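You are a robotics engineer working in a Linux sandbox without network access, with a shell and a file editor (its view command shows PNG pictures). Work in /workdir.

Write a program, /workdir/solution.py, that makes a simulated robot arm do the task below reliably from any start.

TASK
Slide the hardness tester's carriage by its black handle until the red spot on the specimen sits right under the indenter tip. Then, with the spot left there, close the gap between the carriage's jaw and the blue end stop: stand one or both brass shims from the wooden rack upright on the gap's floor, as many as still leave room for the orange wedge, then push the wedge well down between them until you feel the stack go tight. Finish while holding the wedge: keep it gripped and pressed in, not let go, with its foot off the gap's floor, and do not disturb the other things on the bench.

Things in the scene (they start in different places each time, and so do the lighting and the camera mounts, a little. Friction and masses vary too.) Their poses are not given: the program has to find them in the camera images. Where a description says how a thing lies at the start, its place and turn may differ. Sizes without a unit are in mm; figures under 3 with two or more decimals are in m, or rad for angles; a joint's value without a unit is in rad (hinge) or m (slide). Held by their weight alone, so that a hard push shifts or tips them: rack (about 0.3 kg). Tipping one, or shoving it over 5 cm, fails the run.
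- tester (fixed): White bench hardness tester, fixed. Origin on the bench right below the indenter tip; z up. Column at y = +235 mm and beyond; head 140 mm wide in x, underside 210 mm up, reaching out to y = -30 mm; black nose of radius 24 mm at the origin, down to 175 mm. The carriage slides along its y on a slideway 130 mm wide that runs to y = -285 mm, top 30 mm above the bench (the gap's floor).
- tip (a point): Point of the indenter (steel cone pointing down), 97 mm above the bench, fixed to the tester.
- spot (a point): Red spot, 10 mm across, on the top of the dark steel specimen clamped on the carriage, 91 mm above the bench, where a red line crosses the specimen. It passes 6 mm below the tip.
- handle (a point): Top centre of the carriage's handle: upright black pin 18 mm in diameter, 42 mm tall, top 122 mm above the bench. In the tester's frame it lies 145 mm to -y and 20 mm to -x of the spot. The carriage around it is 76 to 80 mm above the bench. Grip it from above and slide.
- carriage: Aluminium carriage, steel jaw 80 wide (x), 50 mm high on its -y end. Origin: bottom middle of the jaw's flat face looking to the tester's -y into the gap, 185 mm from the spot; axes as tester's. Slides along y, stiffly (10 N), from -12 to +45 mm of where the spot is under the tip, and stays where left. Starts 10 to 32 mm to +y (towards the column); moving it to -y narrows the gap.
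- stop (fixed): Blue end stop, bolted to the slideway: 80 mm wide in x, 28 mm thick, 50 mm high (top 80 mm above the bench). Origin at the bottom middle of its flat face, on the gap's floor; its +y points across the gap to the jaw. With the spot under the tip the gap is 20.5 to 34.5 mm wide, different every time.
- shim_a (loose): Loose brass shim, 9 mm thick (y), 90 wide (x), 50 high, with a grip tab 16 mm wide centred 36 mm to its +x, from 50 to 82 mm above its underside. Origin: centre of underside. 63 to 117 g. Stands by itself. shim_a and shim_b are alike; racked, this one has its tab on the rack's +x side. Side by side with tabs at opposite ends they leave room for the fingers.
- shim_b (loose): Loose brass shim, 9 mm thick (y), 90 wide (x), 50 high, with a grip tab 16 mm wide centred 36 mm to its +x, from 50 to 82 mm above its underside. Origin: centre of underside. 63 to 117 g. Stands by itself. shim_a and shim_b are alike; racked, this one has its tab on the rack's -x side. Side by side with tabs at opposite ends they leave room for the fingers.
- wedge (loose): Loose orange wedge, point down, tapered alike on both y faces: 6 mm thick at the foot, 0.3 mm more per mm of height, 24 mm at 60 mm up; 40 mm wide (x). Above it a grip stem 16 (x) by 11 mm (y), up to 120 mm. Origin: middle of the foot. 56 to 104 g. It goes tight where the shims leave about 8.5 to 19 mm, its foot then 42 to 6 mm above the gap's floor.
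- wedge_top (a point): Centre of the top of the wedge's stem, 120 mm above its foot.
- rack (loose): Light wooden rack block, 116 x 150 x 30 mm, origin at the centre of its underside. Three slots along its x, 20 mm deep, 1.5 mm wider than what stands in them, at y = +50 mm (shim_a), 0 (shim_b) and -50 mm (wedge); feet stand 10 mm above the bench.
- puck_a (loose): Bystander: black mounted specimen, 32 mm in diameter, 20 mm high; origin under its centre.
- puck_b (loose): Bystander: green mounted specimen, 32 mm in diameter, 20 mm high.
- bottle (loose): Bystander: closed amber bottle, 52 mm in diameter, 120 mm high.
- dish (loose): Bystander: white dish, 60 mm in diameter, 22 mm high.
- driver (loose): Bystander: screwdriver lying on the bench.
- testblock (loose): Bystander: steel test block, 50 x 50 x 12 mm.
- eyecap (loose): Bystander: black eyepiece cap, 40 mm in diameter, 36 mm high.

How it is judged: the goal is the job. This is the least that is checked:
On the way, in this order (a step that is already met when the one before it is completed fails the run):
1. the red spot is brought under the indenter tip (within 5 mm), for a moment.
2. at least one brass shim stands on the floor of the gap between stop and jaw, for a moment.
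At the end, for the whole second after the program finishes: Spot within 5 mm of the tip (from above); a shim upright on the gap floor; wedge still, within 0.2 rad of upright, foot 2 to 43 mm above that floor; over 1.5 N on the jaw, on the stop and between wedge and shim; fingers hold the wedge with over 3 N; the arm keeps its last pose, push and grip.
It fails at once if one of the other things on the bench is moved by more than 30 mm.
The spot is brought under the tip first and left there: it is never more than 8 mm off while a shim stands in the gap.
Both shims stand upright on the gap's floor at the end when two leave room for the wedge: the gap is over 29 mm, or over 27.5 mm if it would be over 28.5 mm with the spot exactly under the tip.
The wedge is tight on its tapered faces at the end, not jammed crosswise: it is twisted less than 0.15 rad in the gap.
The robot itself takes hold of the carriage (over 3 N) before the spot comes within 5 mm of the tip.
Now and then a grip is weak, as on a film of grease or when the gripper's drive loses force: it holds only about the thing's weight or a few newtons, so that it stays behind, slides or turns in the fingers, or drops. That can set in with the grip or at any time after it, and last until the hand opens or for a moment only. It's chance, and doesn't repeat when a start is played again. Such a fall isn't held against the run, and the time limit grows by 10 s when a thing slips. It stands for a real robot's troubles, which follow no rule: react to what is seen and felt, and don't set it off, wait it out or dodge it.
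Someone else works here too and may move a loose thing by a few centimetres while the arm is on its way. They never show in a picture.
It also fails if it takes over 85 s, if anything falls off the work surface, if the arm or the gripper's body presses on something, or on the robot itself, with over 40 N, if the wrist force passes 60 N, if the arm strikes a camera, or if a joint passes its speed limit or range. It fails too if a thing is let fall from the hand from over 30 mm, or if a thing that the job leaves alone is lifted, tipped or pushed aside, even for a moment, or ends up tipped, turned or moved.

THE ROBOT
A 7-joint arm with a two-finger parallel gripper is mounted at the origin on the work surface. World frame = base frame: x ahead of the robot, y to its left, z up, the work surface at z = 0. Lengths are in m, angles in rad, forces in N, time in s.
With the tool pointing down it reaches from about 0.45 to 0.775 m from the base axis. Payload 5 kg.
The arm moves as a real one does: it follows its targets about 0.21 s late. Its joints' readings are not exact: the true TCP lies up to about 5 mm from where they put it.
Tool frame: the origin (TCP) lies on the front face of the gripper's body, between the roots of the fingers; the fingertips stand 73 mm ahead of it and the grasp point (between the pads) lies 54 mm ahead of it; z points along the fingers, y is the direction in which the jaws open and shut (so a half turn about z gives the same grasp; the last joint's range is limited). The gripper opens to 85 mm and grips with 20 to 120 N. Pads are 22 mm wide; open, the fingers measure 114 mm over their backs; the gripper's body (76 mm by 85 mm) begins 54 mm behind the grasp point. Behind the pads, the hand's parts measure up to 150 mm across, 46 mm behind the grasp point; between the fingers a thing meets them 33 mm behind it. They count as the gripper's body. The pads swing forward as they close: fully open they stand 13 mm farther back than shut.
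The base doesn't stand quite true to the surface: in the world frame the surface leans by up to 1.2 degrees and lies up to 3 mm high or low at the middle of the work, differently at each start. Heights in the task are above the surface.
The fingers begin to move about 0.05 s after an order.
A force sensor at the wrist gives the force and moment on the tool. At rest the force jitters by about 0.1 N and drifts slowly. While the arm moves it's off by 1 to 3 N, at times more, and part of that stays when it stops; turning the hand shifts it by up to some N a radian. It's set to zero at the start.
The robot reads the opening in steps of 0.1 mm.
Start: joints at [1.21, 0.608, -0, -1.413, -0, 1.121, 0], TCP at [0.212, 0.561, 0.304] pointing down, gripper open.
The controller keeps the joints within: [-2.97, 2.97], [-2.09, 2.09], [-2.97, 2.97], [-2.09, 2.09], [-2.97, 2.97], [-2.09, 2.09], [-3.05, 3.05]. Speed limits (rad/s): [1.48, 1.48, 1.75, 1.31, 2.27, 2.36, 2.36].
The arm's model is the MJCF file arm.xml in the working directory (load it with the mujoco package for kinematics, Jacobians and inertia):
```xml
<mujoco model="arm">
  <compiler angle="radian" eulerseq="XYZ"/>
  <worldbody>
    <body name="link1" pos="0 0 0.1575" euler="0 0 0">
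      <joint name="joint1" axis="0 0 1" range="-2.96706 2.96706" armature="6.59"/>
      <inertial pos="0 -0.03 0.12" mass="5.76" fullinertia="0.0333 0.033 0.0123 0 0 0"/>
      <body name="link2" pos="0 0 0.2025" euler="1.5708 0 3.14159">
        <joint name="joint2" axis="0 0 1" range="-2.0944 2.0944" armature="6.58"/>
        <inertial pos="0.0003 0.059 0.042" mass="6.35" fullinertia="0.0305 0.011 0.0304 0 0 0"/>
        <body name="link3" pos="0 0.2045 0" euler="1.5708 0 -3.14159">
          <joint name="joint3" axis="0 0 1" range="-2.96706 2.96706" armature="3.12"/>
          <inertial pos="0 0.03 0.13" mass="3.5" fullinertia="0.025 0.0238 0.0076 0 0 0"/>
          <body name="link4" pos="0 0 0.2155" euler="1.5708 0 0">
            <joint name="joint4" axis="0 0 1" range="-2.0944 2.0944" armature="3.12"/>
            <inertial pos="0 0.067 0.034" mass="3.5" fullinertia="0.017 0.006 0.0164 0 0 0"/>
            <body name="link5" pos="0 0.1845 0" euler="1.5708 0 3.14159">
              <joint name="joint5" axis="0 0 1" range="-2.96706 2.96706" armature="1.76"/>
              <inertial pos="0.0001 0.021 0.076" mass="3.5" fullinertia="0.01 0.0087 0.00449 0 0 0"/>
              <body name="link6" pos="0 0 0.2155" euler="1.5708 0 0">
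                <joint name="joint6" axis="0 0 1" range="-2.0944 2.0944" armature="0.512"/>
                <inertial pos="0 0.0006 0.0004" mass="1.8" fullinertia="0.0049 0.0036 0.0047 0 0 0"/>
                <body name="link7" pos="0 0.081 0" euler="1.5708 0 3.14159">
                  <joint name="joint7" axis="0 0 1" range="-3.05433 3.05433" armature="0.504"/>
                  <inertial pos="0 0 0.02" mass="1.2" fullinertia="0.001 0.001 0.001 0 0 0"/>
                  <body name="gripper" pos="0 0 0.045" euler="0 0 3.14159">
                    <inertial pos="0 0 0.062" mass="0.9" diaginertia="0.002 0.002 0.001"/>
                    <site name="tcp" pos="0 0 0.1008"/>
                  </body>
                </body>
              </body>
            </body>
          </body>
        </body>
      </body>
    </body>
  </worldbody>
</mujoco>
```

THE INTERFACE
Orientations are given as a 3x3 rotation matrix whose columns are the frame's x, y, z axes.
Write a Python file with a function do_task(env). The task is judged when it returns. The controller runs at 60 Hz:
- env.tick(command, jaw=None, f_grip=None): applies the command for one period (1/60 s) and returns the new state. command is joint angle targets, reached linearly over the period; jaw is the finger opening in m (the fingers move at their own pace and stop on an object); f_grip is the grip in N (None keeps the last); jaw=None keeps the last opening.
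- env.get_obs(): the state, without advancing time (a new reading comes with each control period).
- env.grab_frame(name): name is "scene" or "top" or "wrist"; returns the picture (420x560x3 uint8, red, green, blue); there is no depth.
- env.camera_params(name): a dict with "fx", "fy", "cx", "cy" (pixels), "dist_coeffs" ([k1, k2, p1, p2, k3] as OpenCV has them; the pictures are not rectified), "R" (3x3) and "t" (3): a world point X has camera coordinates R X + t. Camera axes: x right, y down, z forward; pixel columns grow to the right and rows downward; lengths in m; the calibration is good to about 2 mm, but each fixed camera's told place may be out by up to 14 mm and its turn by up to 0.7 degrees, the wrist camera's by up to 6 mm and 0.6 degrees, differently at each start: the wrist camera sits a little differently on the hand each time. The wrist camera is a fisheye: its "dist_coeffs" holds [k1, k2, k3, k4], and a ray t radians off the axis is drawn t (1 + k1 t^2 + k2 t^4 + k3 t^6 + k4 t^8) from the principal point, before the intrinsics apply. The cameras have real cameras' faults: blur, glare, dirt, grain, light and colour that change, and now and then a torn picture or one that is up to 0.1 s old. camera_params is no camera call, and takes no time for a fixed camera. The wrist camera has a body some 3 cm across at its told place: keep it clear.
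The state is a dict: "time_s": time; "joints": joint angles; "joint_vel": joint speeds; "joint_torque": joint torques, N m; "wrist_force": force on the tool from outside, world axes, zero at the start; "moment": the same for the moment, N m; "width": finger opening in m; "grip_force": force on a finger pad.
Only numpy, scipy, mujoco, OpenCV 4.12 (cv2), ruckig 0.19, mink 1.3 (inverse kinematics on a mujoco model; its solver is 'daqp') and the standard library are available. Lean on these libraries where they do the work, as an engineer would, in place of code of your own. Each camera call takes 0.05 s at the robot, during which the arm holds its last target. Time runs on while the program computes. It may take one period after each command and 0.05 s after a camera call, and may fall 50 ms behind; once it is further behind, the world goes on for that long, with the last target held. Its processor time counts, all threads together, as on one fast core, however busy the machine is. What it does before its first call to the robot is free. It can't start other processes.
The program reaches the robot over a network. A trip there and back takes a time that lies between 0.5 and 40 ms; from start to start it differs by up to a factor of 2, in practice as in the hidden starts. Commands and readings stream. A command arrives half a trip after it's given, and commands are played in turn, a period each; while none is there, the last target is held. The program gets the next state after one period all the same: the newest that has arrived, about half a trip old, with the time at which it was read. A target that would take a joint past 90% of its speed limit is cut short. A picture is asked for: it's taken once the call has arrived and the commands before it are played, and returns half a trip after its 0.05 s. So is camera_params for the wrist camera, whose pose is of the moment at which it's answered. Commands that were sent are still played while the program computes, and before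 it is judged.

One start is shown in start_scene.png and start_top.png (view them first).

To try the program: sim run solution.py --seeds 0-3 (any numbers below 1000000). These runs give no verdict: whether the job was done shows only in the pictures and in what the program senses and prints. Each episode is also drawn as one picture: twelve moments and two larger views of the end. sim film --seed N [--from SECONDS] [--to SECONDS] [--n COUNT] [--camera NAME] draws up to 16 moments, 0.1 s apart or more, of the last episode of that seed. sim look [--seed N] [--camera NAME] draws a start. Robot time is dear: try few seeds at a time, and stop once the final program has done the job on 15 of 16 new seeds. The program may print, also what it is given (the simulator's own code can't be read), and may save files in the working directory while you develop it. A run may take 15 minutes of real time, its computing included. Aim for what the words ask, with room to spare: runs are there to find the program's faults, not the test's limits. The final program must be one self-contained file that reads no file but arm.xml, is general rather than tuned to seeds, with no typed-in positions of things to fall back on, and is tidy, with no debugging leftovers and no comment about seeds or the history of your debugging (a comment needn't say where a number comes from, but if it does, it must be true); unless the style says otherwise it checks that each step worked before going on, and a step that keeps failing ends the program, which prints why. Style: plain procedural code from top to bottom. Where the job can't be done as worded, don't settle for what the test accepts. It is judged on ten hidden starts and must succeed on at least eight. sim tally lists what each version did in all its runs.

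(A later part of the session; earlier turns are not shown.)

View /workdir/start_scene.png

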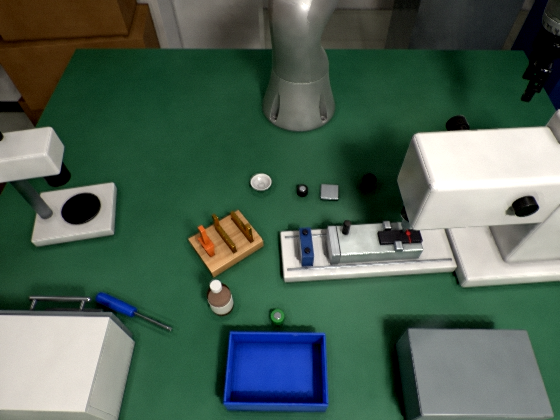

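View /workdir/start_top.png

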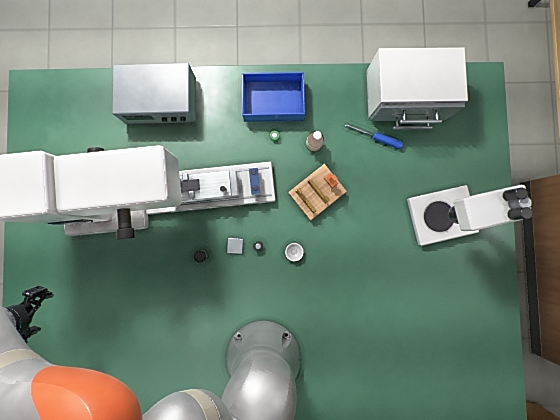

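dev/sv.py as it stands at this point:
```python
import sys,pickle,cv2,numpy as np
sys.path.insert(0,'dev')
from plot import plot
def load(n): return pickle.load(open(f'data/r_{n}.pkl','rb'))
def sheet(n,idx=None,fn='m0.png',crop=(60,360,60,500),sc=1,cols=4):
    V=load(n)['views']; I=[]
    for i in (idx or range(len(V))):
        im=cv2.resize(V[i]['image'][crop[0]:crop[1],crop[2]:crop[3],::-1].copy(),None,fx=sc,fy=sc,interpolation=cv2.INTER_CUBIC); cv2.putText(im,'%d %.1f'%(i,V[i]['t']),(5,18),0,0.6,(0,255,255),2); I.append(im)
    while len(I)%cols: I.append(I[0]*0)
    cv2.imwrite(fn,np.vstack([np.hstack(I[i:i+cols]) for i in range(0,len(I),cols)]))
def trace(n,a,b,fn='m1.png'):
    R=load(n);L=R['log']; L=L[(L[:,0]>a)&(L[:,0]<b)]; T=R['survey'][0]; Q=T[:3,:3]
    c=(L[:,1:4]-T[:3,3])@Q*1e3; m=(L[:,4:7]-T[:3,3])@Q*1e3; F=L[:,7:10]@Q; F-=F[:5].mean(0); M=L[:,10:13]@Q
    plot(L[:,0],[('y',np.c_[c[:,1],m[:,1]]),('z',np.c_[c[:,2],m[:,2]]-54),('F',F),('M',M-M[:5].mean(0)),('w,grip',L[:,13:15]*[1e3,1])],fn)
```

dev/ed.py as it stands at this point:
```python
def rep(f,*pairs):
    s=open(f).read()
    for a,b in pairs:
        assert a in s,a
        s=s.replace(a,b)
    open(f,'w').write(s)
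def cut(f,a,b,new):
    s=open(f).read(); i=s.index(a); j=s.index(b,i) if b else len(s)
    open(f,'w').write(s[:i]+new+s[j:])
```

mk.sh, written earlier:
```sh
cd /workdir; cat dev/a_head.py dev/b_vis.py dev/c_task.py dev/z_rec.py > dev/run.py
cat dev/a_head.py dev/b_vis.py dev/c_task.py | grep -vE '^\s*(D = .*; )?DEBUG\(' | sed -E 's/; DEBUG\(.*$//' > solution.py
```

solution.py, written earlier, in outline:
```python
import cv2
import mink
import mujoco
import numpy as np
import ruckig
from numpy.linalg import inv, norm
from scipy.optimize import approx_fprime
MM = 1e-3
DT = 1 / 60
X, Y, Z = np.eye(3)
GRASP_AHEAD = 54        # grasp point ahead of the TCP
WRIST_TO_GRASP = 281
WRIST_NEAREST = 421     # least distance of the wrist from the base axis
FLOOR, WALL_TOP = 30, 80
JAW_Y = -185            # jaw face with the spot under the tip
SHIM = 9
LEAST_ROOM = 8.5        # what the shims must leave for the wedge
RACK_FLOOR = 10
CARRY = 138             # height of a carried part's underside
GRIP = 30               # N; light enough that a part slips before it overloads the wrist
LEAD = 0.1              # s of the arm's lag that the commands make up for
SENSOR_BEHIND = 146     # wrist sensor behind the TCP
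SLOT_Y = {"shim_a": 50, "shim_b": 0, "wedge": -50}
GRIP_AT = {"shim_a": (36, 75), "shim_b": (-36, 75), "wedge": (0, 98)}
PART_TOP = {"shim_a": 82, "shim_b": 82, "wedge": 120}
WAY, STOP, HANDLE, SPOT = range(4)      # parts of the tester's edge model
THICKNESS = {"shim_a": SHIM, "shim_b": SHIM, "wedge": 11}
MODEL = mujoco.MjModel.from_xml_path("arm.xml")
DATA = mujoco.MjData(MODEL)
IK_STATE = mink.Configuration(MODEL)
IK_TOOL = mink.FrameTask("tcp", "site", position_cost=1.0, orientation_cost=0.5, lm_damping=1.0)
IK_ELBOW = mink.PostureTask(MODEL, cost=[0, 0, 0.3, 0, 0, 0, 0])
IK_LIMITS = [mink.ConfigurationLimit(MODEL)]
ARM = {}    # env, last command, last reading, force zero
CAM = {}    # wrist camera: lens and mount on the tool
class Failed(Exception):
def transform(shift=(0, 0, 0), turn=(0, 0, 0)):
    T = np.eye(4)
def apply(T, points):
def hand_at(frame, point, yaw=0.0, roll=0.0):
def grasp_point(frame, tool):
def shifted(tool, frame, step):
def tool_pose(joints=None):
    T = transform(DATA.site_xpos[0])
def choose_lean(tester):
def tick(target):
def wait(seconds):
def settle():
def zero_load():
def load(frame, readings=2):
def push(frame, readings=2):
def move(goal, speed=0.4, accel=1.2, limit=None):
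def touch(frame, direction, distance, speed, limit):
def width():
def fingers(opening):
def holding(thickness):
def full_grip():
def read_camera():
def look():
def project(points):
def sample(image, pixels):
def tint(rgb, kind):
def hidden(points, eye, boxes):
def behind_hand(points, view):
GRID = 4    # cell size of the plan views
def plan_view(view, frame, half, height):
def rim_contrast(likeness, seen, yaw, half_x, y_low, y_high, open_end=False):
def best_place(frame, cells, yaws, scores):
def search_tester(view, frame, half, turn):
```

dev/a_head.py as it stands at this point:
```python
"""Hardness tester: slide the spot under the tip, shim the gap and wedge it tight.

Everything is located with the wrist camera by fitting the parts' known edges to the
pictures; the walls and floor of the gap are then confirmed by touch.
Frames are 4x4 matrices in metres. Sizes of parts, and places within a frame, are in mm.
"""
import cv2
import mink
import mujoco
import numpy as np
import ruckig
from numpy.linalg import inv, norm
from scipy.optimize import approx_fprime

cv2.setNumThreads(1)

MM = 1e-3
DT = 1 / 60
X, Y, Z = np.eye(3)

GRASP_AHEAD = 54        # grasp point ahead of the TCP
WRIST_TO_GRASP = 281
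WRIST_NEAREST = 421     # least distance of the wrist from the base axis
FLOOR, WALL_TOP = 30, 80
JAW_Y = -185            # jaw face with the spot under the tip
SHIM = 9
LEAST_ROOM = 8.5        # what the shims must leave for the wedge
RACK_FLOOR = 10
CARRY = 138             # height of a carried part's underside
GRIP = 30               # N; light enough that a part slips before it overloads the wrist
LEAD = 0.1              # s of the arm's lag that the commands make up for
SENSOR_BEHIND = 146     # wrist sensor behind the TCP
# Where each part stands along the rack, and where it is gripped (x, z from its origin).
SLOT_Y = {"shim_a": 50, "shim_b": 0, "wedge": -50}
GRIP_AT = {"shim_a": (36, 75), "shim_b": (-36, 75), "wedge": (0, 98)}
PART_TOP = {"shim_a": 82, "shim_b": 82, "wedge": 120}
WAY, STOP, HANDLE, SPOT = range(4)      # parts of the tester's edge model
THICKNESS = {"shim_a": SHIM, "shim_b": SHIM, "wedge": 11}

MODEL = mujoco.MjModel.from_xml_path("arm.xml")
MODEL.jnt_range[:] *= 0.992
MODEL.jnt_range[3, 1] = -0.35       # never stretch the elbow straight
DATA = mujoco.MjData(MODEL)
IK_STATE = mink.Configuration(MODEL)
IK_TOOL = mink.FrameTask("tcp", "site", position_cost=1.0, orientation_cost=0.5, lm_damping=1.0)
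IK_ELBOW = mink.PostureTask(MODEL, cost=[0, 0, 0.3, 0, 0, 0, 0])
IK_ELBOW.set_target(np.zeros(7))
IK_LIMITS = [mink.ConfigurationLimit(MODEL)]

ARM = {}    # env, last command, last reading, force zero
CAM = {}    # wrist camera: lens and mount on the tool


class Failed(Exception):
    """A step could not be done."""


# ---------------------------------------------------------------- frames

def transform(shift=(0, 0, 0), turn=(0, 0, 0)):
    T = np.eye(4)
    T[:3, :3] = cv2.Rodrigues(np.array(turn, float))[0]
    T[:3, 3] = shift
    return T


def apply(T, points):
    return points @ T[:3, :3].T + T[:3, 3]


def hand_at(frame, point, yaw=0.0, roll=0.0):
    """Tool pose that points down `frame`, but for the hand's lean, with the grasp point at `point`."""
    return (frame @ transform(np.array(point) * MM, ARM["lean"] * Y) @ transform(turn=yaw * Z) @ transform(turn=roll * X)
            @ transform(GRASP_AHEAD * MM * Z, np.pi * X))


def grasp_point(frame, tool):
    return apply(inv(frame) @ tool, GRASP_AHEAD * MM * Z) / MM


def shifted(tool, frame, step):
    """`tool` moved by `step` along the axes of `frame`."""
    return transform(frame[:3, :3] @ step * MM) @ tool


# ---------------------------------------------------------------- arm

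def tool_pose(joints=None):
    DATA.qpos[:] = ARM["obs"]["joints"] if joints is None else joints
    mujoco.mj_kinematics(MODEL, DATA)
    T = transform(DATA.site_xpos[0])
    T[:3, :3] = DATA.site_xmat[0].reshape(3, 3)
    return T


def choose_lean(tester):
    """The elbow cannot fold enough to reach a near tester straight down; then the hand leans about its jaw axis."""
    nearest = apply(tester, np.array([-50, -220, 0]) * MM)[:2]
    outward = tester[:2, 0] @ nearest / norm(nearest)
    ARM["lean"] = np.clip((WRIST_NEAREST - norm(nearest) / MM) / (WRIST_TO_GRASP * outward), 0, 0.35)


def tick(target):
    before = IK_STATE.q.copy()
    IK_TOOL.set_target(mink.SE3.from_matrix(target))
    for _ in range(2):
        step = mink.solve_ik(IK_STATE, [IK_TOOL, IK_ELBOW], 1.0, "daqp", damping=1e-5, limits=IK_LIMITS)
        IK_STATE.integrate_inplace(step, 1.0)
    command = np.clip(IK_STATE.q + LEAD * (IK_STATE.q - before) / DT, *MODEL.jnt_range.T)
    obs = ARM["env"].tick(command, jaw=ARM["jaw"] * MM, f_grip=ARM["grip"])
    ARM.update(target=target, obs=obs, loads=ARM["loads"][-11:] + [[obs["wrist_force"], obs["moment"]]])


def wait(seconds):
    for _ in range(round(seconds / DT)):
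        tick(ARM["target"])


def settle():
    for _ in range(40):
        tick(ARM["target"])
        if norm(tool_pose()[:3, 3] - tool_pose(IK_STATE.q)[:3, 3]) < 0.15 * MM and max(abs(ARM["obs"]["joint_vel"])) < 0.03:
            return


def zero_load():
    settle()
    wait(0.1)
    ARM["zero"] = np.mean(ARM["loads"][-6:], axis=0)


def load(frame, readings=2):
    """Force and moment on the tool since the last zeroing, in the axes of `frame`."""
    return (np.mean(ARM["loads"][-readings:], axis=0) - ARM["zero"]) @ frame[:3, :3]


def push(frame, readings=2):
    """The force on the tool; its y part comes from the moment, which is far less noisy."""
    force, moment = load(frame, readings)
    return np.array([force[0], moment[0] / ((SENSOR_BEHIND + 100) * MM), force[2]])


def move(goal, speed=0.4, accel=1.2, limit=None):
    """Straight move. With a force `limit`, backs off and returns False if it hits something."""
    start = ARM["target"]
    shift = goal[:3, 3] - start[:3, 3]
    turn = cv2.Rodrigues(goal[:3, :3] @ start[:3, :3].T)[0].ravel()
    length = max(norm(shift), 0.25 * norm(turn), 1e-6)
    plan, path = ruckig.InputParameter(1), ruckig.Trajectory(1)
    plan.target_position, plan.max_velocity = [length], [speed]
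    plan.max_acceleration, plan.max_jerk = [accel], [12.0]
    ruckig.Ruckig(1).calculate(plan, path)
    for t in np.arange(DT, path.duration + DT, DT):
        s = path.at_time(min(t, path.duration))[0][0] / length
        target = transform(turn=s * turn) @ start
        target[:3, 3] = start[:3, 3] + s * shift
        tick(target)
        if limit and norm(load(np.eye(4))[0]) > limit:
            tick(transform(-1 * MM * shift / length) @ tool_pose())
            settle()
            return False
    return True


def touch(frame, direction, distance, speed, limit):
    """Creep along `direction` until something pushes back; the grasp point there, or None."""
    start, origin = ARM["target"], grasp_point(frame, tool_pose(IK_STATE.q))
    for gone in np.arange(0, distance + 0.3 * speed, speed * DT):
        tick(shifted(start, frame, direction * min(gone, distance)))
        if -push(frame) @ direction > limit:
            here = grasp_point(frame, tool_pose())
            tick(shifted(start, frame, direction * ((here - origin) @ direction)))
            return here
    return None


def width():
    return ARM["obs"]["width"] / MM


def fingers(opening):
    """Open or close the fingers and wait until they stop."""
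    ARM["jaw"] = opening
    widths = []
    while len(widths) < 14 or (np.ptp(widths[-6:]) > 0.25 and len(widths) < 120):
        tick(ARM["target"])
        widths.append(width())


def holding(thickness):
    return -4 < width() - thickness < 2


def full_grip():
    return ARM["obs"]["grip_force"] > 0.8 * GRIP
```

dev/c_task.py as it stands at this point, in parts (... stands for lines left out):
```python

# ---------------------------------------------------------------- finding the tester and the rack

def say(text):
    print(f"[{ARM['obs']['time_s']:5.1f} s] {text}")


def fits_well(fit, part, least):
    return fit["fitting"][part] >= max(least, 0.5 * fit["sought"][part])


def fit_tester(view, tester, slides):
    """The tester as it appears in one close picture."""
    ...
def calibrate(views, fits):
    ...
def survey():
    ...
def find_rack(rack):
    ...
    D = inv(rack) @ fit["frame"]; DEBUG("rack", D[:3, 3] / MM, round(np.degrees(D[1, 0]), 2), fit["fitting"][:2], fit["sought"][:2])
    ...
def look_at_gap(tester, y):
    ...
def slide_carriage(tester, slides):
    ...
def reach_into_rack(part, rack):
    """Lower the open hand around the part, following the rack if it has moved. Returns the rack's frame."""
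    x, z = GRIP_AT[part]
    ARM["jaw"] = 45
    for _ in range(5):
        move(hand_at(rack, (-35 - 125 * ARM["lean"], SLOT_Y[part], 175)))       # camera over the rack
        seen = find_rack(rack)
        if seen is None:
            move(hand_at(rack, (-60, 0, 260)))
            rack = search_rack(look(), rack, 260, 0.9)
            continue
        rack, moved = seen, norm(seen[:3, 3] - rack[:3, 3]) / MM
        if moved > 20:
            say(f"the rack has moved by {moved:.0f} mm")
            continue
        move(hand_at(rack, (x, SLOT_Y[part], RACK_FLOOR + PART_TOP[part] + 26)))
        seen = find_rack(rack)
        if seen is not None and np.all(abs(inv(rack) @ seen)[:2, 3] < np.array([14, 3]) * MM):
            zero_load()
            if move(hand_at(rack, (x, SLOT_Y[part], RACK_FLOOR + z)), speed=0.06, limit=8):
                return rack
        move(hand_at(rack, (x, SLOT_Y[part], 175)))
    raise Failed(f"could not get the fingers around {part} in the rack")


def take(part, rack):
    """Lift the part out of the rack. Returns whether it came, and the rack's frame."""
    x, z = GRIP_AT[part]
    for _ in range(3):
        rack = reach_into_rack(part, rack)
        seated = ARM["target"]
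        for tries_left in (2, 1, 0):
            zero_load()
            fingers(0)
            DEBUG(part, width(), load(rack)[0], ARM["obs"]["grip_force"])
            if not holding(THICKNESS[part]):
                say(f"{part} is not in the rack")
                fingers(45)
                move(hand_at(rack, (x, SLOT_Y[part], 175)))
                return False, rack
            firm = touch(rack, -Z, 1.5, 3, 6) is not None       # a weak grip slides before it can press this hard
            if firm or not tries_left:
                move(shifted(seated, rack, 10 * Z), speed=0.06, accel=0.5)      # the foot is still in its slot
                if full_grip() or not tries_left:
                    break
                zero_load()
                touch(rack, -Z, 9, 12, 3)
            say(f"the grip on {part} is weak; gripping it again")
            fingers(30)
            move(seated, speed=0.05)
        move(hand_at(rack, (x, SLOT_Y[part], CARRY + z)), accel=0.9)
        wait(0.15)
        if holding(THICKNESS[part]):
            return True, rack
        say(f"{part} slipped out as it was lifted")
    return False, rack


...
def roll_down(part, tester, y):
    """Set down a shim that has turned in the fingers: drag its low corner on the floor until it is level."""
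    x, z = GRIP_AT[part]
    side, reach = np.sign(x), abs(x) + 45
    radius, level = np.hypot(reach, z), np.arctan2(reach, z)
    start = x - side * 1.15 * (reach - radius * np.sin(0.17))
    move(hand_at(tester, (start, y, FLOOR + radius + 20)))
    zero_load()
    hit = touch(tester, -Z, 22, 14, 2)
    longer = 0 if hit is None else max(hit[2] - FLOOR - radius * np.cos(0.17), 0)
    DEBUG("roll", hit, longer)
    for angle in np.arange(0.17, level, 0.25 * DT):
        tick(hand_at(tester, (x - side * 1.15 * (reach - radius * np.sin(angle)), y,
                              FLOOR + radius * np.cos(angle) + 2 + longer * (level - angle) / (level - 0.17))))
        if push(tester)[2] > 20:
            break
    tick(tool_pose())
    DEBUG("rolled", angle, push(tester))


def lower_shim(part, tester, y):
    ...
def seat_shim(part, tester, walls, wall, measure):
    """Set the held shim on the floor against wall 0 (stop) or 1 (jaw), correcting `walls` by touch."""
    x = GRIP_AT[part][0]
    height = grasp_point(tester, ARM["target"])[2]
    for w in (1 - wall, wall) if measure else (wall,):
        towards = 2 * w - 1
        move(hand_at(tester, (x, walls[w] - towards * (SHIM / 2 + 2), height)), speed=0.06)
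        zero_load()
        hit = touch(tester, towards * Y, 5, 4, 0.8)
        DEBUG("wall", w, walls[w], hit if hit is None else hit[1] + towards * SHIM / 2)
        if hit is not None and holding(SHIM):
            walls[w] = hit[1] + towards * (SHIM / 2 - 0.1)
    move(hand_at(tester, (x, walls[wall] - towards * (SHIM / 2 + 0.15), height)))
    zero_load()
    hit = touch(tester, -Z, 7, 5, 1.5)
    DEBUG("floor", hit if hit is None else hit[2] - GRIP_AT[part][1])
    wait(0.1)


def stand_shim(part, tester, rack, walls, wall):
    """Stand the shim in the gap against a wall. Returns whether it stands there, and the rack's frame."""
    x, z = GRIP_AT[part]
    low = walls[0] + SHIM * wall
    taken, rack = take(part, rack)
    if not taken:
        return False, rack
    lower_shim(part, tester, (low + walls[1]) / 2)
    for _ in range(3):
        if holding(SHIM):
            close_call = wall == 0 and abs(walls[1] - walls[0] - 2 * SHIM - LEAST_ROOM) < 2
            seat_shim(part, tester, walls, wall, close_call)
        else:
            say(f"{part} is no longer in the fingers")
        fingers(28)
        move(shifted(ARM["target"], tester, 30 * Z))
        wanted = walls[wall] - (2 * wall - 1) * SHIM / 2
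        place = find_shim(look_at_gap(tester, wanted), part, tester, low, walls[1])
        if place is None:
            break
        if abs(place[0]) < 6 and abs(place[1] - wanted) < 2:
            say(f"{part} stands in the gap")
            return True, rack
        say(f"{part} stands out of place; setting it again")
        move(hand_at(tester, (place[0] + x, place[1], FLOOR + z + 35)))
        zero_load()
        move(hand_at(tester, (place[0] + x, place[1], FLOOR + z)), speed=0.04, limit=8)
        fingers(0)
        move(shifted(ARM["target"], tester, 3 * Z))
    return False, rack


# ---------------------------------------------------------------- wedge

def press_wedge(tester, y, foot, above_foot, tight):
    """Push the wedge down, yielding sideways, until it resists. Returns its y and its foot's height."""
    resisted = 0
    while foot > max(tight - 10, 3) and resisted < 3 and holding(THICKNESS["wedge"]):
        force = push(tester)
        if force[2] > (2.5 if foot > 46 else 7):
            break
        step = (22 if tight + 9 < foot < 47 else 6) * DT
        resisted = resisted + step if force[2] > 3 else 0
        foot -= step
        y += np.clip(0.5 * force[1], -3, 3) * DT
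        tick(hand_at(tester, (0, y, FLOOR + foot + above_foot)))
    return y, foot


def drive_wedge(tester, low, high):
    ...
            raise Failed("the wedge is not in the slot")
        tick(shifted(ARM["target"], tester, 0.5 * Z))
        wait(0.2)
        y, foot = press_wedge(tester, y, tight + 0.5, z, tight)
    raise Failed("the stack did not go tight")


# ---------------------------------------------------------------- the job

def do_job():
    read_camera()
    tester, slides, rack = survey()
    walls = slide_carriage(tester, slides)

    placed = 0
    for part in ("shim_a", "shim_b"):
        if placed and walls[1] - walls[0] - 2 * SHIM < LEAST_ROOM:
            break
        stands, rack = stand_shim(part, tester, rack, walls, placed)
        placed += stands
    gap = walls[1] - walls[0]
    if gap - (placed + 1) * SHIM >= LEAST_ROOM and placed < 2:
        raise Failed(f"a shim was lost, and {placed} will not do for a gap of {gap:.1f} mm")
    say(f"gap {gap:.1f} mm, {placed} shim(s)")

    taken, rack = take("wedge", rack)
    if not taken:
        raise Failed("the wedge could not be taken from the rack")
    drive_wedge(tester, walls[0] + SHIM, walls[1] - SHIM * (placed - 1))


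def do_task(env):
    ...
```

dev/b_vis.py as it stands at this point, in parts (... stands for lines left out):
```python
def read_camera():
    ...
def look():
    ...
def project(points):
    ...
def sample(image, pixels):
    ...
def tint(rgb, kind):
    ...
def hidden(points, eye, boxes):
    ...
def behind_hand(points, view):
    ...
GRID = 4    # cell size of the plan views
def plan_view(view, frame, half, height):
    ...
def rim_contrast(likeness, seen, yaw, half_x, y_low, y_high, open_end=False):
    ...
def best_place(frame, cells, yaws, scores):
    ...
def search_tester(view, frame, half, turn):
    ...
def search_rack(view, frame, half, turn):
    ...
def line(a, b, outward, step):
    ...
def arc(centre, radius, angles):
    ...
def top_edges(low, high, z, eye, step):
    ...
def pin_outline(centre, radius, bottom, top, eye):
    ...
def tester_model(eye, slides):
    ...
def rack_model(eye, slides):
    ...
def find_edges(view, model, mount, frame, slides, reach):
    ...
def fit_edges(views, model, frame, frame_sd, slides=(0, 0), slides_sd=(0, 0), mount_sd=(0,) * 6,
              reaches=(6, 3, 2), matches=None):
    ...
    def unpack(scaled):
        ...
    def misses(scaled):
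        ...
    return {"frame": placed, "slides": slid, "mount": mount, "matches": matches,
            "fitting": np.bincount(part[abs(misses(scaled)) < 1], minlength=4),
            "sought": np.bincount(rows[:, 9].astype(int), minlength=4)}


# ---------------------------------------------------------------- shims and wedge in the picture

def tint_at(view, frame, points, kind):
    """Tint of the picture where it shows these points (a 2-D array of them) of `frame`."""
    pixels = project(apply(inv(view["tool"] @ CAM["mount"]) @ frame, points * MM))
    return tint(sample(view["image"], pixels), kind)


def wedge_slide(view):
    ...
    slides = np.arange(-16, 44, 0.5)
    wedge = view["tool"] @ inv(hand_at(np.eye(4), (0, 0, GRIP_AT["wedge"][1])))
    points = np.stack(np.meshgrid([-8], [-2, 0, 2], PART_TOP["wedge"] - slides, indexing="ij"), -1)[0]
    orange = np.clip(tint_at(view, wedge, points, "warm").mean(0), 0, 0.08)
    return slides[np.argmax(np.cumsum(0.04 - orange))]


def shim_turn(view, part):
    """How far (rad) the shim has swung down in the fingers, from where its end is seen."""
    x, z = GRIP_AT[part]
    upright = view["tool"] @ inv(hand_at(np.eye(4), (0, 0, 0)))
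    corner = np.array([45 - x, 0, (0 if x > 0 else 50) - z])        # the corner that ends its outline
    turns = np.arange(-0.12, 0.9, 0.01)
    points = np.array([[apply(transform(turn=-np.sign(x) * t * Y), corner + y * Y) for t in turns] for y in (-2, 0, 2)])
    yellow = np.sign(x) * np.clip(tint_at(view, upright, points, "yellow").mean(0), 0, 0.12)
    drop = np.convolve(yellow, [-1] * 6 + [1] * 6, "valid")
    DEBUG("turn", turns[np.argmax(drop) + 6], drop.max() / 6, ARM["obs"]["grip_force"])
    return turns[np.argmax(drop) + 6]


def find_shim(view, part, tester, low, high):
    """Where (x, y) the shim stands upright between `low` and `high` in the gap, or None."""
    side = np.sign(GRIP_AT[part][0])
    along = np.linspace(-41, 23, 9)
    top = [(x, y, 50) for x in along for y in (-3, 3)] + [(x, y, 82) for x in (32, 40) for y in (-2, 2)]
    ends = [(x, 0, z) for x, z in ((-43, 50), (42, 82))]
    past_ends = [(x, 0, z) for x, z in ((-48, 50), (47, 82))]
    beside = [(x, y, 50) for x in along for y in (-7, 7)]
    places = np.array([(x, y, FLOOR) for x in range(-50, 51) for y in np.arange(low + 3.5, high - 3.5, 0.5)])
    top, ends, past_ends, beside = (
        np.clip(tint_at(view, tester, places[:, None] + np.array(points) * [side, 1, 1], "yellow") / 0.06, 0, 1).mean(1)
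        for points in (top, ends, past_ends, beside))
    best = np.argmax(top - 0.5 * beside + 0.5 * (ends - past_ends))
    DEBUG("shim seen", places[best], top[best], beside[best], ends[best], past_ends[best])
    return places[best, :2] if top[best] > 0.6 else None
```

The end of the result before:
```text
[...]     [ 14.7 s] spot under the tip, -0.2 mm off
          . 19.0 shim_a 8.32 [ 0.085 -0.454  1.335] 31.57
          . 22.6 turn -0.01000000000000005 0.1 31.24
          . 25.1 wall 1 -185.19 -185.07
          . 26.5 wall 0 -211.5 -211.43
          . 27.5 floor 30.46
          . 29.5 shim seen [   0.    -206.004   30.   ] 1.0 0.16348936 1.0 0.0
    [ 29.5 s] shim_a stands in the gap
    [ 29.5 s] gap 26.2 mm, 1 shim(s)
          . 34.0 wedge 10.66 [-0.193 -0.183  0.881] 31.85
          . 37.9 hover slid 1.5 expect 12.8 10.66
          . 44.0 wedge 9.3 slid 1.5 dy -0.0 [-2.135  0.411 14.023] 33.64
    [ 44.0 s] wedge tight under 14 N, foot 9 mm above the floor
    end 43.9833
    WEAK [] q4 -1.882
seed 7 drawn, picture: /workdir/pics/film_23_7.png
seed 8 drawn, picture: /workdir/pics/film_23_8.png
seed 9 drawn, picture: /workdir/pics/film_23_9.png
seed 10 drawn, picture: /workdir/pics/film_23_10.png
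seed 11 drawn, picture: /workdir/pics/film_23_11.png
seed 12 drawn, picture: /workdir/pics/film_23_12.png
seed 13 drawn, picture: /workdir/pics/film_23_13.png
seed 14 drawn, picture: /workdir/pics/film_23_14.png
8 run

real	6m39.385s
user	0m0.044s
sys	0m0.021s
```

```bash
cd /workdir; python - <<'E'
import sys; sys.path.insert(0,'dev')
from sv import *
V=load('973c8')['views']; n=len(V)
sheet('973c8',[7,8,n-3,n-2,n-1],'m0.png',(130,340,190,320),2.8,5)
E
```

View /workdir/m0.png

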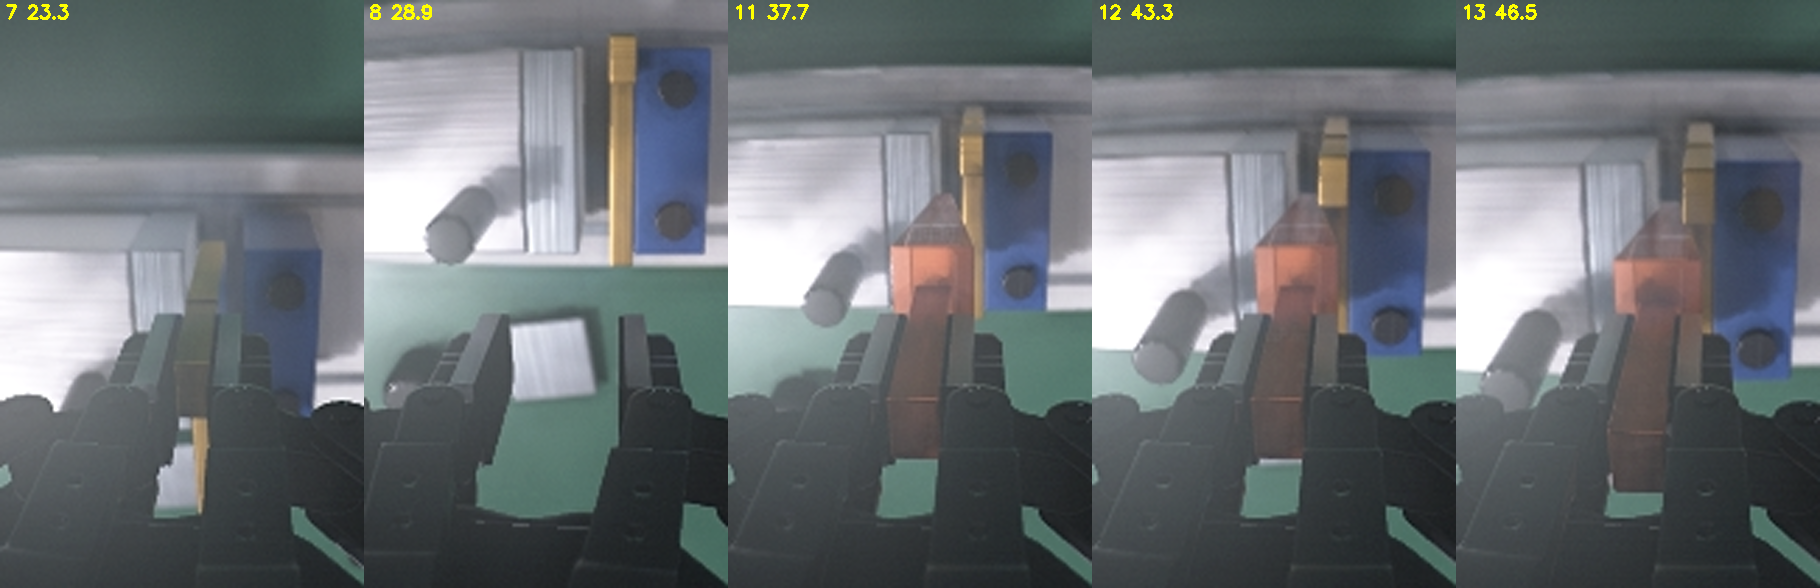

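```bash
cd /workdir; python - <<'E'
import sys; sys.path.insert(0,'dev')
from ed import *
rep('dev/a_head.py',
('GRIP = 30               # N; light enough that a part slips before it overloads the wrist\n',
 'GRIP = 30               # N; light, so that a part gives way in the fingers if it meets something\nSQUEEZE = 100           # N; used once a carried part\'s grip is felt to weaken\n'),
('''[[obs["wrist_force"], obs["moment"]]])
''','''[[obs["wrist_force"], obs["moment"]]])
    if ARM["carrying"] and ARM["grip"] == GRIP and not full_grip():
        ARM["grip"] = SQUEEZE
        say("the grip has weakened; squeezing harder")
'''),
('''    ARM["jaw"] = opening
''','''    ARM.update(jaw=opening, grip=GRIP, carrying=False)
'''),
('''# ---------------------------------------------------------------- frames''','''def say(text):
    print(f"[{ARM['obs']['time_s']:5.1f} s] {text}")


# ---------------------------------------------------------------- frames'''))
cut('dev/b_vis.py','def tint_at','def shim_turn','''def colours_at(view, frame, points):
    """The picture's colours where it shows these points (a 2-D array of them) of `frame`."""
    return sample(view["image"], project(apply(inv(view["tool"] @ CAM["mount"]) @ frame, points * MM)))


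def wedge_slide(view):
    """How far the wedge has slid out of the fingers, from where the top of its stem is seen."""
    slides = np.arange(-10, 44, 0.5)
    wedge = view["tool"] @ inv(hand_at(np.eye(4), (0, 0, GRIP_AT["wedge"][1])))
    points = np.array([[(-8, y, PART_TOP["wedge"] - slide) for slide in slides] for y in (-2, 0, 2)])
    rgb = colours_at(view, wedge, points).mean(0)
    past, stem = rgb[:-8], rgb[8:]
    warmer = np.minimum(tint(stem, "warm"), 0.04) - np.maximum(tint(past, "warm"), -0.02)
    return slides[np.argmax(warmer * norm(stem - past, axis=1)) + 4]


''')
rep('dev/b_vis.py',('tint_at(view, upright, points, "yellow").mean(0)','tint(colours_at(view, upright, points).mean(0), "yellow")'))
cut('dev/b_vis.py','    top, ends, past_ends, beside = (',None,'''
    def brass(points):
        rgb = colours_at(view, tester, places[:, None] + np.array(points) * [side, 1, 1])
        return np.clip(tint(rgb, "yellow") / 0.06, 0, 1).mean(1)

    on_top, at_ends = brass(top), brass(ends) - brass(past_ends)
    best = np.argmax(on_top + 0.5 * (at_ends - brass(beside)))
    DEBUG("shim seen", places[best], on_top[best], at_ends[best])
    return places[best, :2] if on_top[best] > 0.6 and at_ends[best] > 0.4 else None

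''')
rep('dev/c_task.py',('''def say(text):
    print(f"[{ARM['obs']['time_s']:5.1f} s] {text}")


''',''),
('lean=0.0,','lean=0.0, carrying=False,'),
('''        move(hand_at(rack, (x, SLOT_Y[part], CARRY + z)), accel=0.9)
''','''        ARM["carrying"] = True
        move(hand_at(rack, (x, SLOT_Y[part], CARRY + z)), accel=0.9)
'''),
('''    ARM["jaw"] = 45
''','''    ARM.update(jaw=45, carrying=False)
'''),
('''    move(hand_at(tester, (start, y, FLOOR + radius + 20)))
    zero_load()
    hit = touch(tester, -Z, 22, 14, 2)''','''    move(hand_at(tester, (start, y, FLOOR + radius + 18)))
    zero_load()
    hit = touch(tester, -Z, 18, 10, 2)'''),
('''    tick(tool_pose())
    DEBUG("rolled"''','''    settle()
    DEBUG("rolled"'''),
('''        if push(tester)[2] > 20:
            break''','''        if push(tester)[2] > 18:
            tick(tool_pose())
            break'''),
('''    """Set the held shim on the floor against wall 0 (stop) or 1 (jaw), correcting `walls` by touch."""''','''    """Set the held shim on the floor against wall 0 (stop) or 1 (jaw), correcting `walls` by touch.

    With `measure` it touches the opposite wall first. Returns whether the floor was felt.
    """'''),
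('''    wait(0.1)


def stand''','''    wait(0.1)
    return hit is not None


def stand'''),
('''        if holding(SHIM):
            close_call = wall == 0 and abs(walls[1] - walls[0] - 2 * SHIM - LEAST_ROOM) < 2
            seat_shim(part, tester, walls, wall, close_call)
        else:
            say(f"{part} is no longer in the fingers")
''','''        close_call = wall == 0 and abs(walls[1] - walls[0] - 2 * SHIM - LEAST_ROOM) < 1.5
        felt = holding(SHIM) and seat_shim(part, tester, walls, wall, close_call)
'''),
('''        if place is None:
            break
        if abs(place[0]) < 6 and abs(place[1] - wanted) < 2:
''','''        if place is None and not felt:
            say(f"{part} has fallen and does not stand in the gap")
            return False, rack
        if place is None or abs(place[0]) < 6 and abs(place[1] - wanted) < (2.5 if felt else 1):
'''),
('''        move(shifted(ARM["target"], tester, 3 * Z))
    return False, rack
''','''        move(shifted(ARM["target"], tester, 3 * Z))
    raise Failed(f"{part} would not stay against its wall")
'''))
cut('dev/c_task.py','def press_wedge','# ---------------------------------------------------------------- the job','''def press_wedge(tester, y, foot, slid, tight):
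    """Push the wedge down, yielding sideways, until it resists. Returns its y and its foot's height.

    The stack should go tight with the foot at `tight`; the wedge has slid `slid` out of the fingers.
    """
    lowest, resisted = max(tight - 9, 3) - max(slid, 0), 0
    while foot > lowest and resisted < 3 and holding(THICKNESS["wedge"]):
        force = push(tester)
        if force[2] > (2.5 if foot > 46 else 7):
            break
        step = (22 if tight + 8 < foot < 47 else 6) * DT
        resisted = resisted + step if force[2] > 3 else 0
        foot -= step
        y += np.clip(0.5 * force[1], -3, 3) * DT
        tick(hand_at(tester, (0, y, FLOOR + foot + slid + GRIP_AT["wedge"][1])))
    return y, foot


def drive_wedge(tester, low, high):
    """Push the held wedge into the slot between `low` and `high` until the stack is tight."""
    z = GRIP_AT["wedge"][1]
    middle, tight = (low + high) / 2, 50 - (high - low - 6) / 0.3
    move(hand_at(tester, (0, middle, CARRY + z)), accel=0.9)
    move(hand_at(tester, (0, middle, WALL_TOP + 35 + z)))
    slid = wedge_slide(look())
    DEBUG("hover slid", slid, "expect", tight, width())
    if not holding(THICKNESS["wedge"]):
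        raise Failed("the wedge fell out of the fingers")
    for offset in (0, 1.5, -1.5, 3, -3):
        move(hand_at(tester, (0, middle + offset, WALL_TOP + 4 + z + slid)), speed=0.1)
        zero_load()
        y, foot = press_wedge(tester, middle + offset, 54, slid, tight)
        if foot < 46 or not holding(THICKNESS["wedge"]):
            break
        say("the wedge's foot landed on an edge; trying beside it")
        move(shifted(ARM["target"], tester, 5 * Z))
    else:
        raise Failed("the wedge did not find the slot")
    for _ in range(4):
        wait(0.5)
        force = push(tester, 8)[2]
        DEBUG("wedge", round(foot, 1), "dy", round(y - middle, 2), push(tester, 8), ARM["obs"]["grip_force"])
        if holding(THICKNESS["wedge"]) and full_grip() and force > 5 and abs(foot - tight) < 8 and foot < 43:
            say(f"wedge tight under {force:.0f} N, its foot {foot:.0f} mm above the floor")
            return
        say("the wedge is not firmly in at the expected depth; gripping it again")
        fingers(40)
        move(hand_at(tester, (0, y, FLOOR + tight + z)), speed=0.05)
        zero_load()
        fingers(0)
        if not holding(THICKNESS["wedge"]):
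            raise Failed("the wedge is not in the slot")
        y, foot = press_wedge(tester, y, tight, 0, tight)
    raise Failed("the stack did not go tight")


''')
cut('dev/c_task.py','    gap = walls[1] - walls[0]\n','    taken, rack = take("wedge"','''    gap = walls[1] - walls[0]
    say(f"gap {gap:.1f} mm with {placed} shim(s) in it")
    if placed < 2 and gap - (placed + 1) * SHIM >= LEAST_ROOM:
        if gap - placed * SHIM > MOST_ROOM:
            raise Failed("a shim was lost, and without it the wedge cannot go tight")
        say("a shim was lost; the wedge can still go tight without it")

''')
rep('dev/a_head.py',('LEAST_ROOM = 8.5        # what the shims must leave for the wedge','LEAST_ROOM, MOST_ROOM = 8.5, 19     # what the shims may leave for the wedge'))
E
sh dev/mk.sh; cat > dev/t4.py <<'E'
import sys,glob; sys.path.insert(0,'.'); sys.path.insert(0,'dev')
from solution import *
from sv import load
for f in sorted(glob.glob('data/r_*')):
    n=f[7:12]; R=load(n); CAM.update(R['cam']); ARM['lean']=0; choose_lean(R['survey'][0])
    print(n,[wedge_slide(dict(v,image=v['image'].astype('f4'))).item() for v in R['views'] if 9.5<v['width']<12])
E
python dev/t4.py; rm pics/look_*; for s in $(seq 100 123); do sim look --seed $s --camera top >/dev/null; done; python - <<'E'
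import cv2,glob,numpy as np
F=sorted(glob.glob('pics/look_*'),key=lambda f:int(f[10:-4])); I=[cv2.imread(f)[90:330,20:440] for f in F]
cv2.imwrite('m0.png',np.vstack([np.hstack(I[i:i+4]) for i in range(0,24,4)]))
E
```

View /workdir/m0.png

```text
351db [0.5, -0.5, 0.5]
66857 []
7aee8 [2.0, 1.0]
81fa1 [1.0, 1.0]
85af6 [0.5, 0.0]
973c8 [2.0, 2.0, -8.0]
ab037 [2.0, 2.0]
b4d84 [1.5, 3.5, 2.5]
d0afc [0.5, 0.5]
d2ff0 [12.5, 12.0, 12.5]
d9aa7 [1.5, 2.5, 2.5]
e3c7f [13.5, 12.0, 13.5]
e82a3 [0.0, 1.0]
e89f6 [2.0, 2.0, -7.5, 0.0]
e9901 [0.5, 0.0]
```

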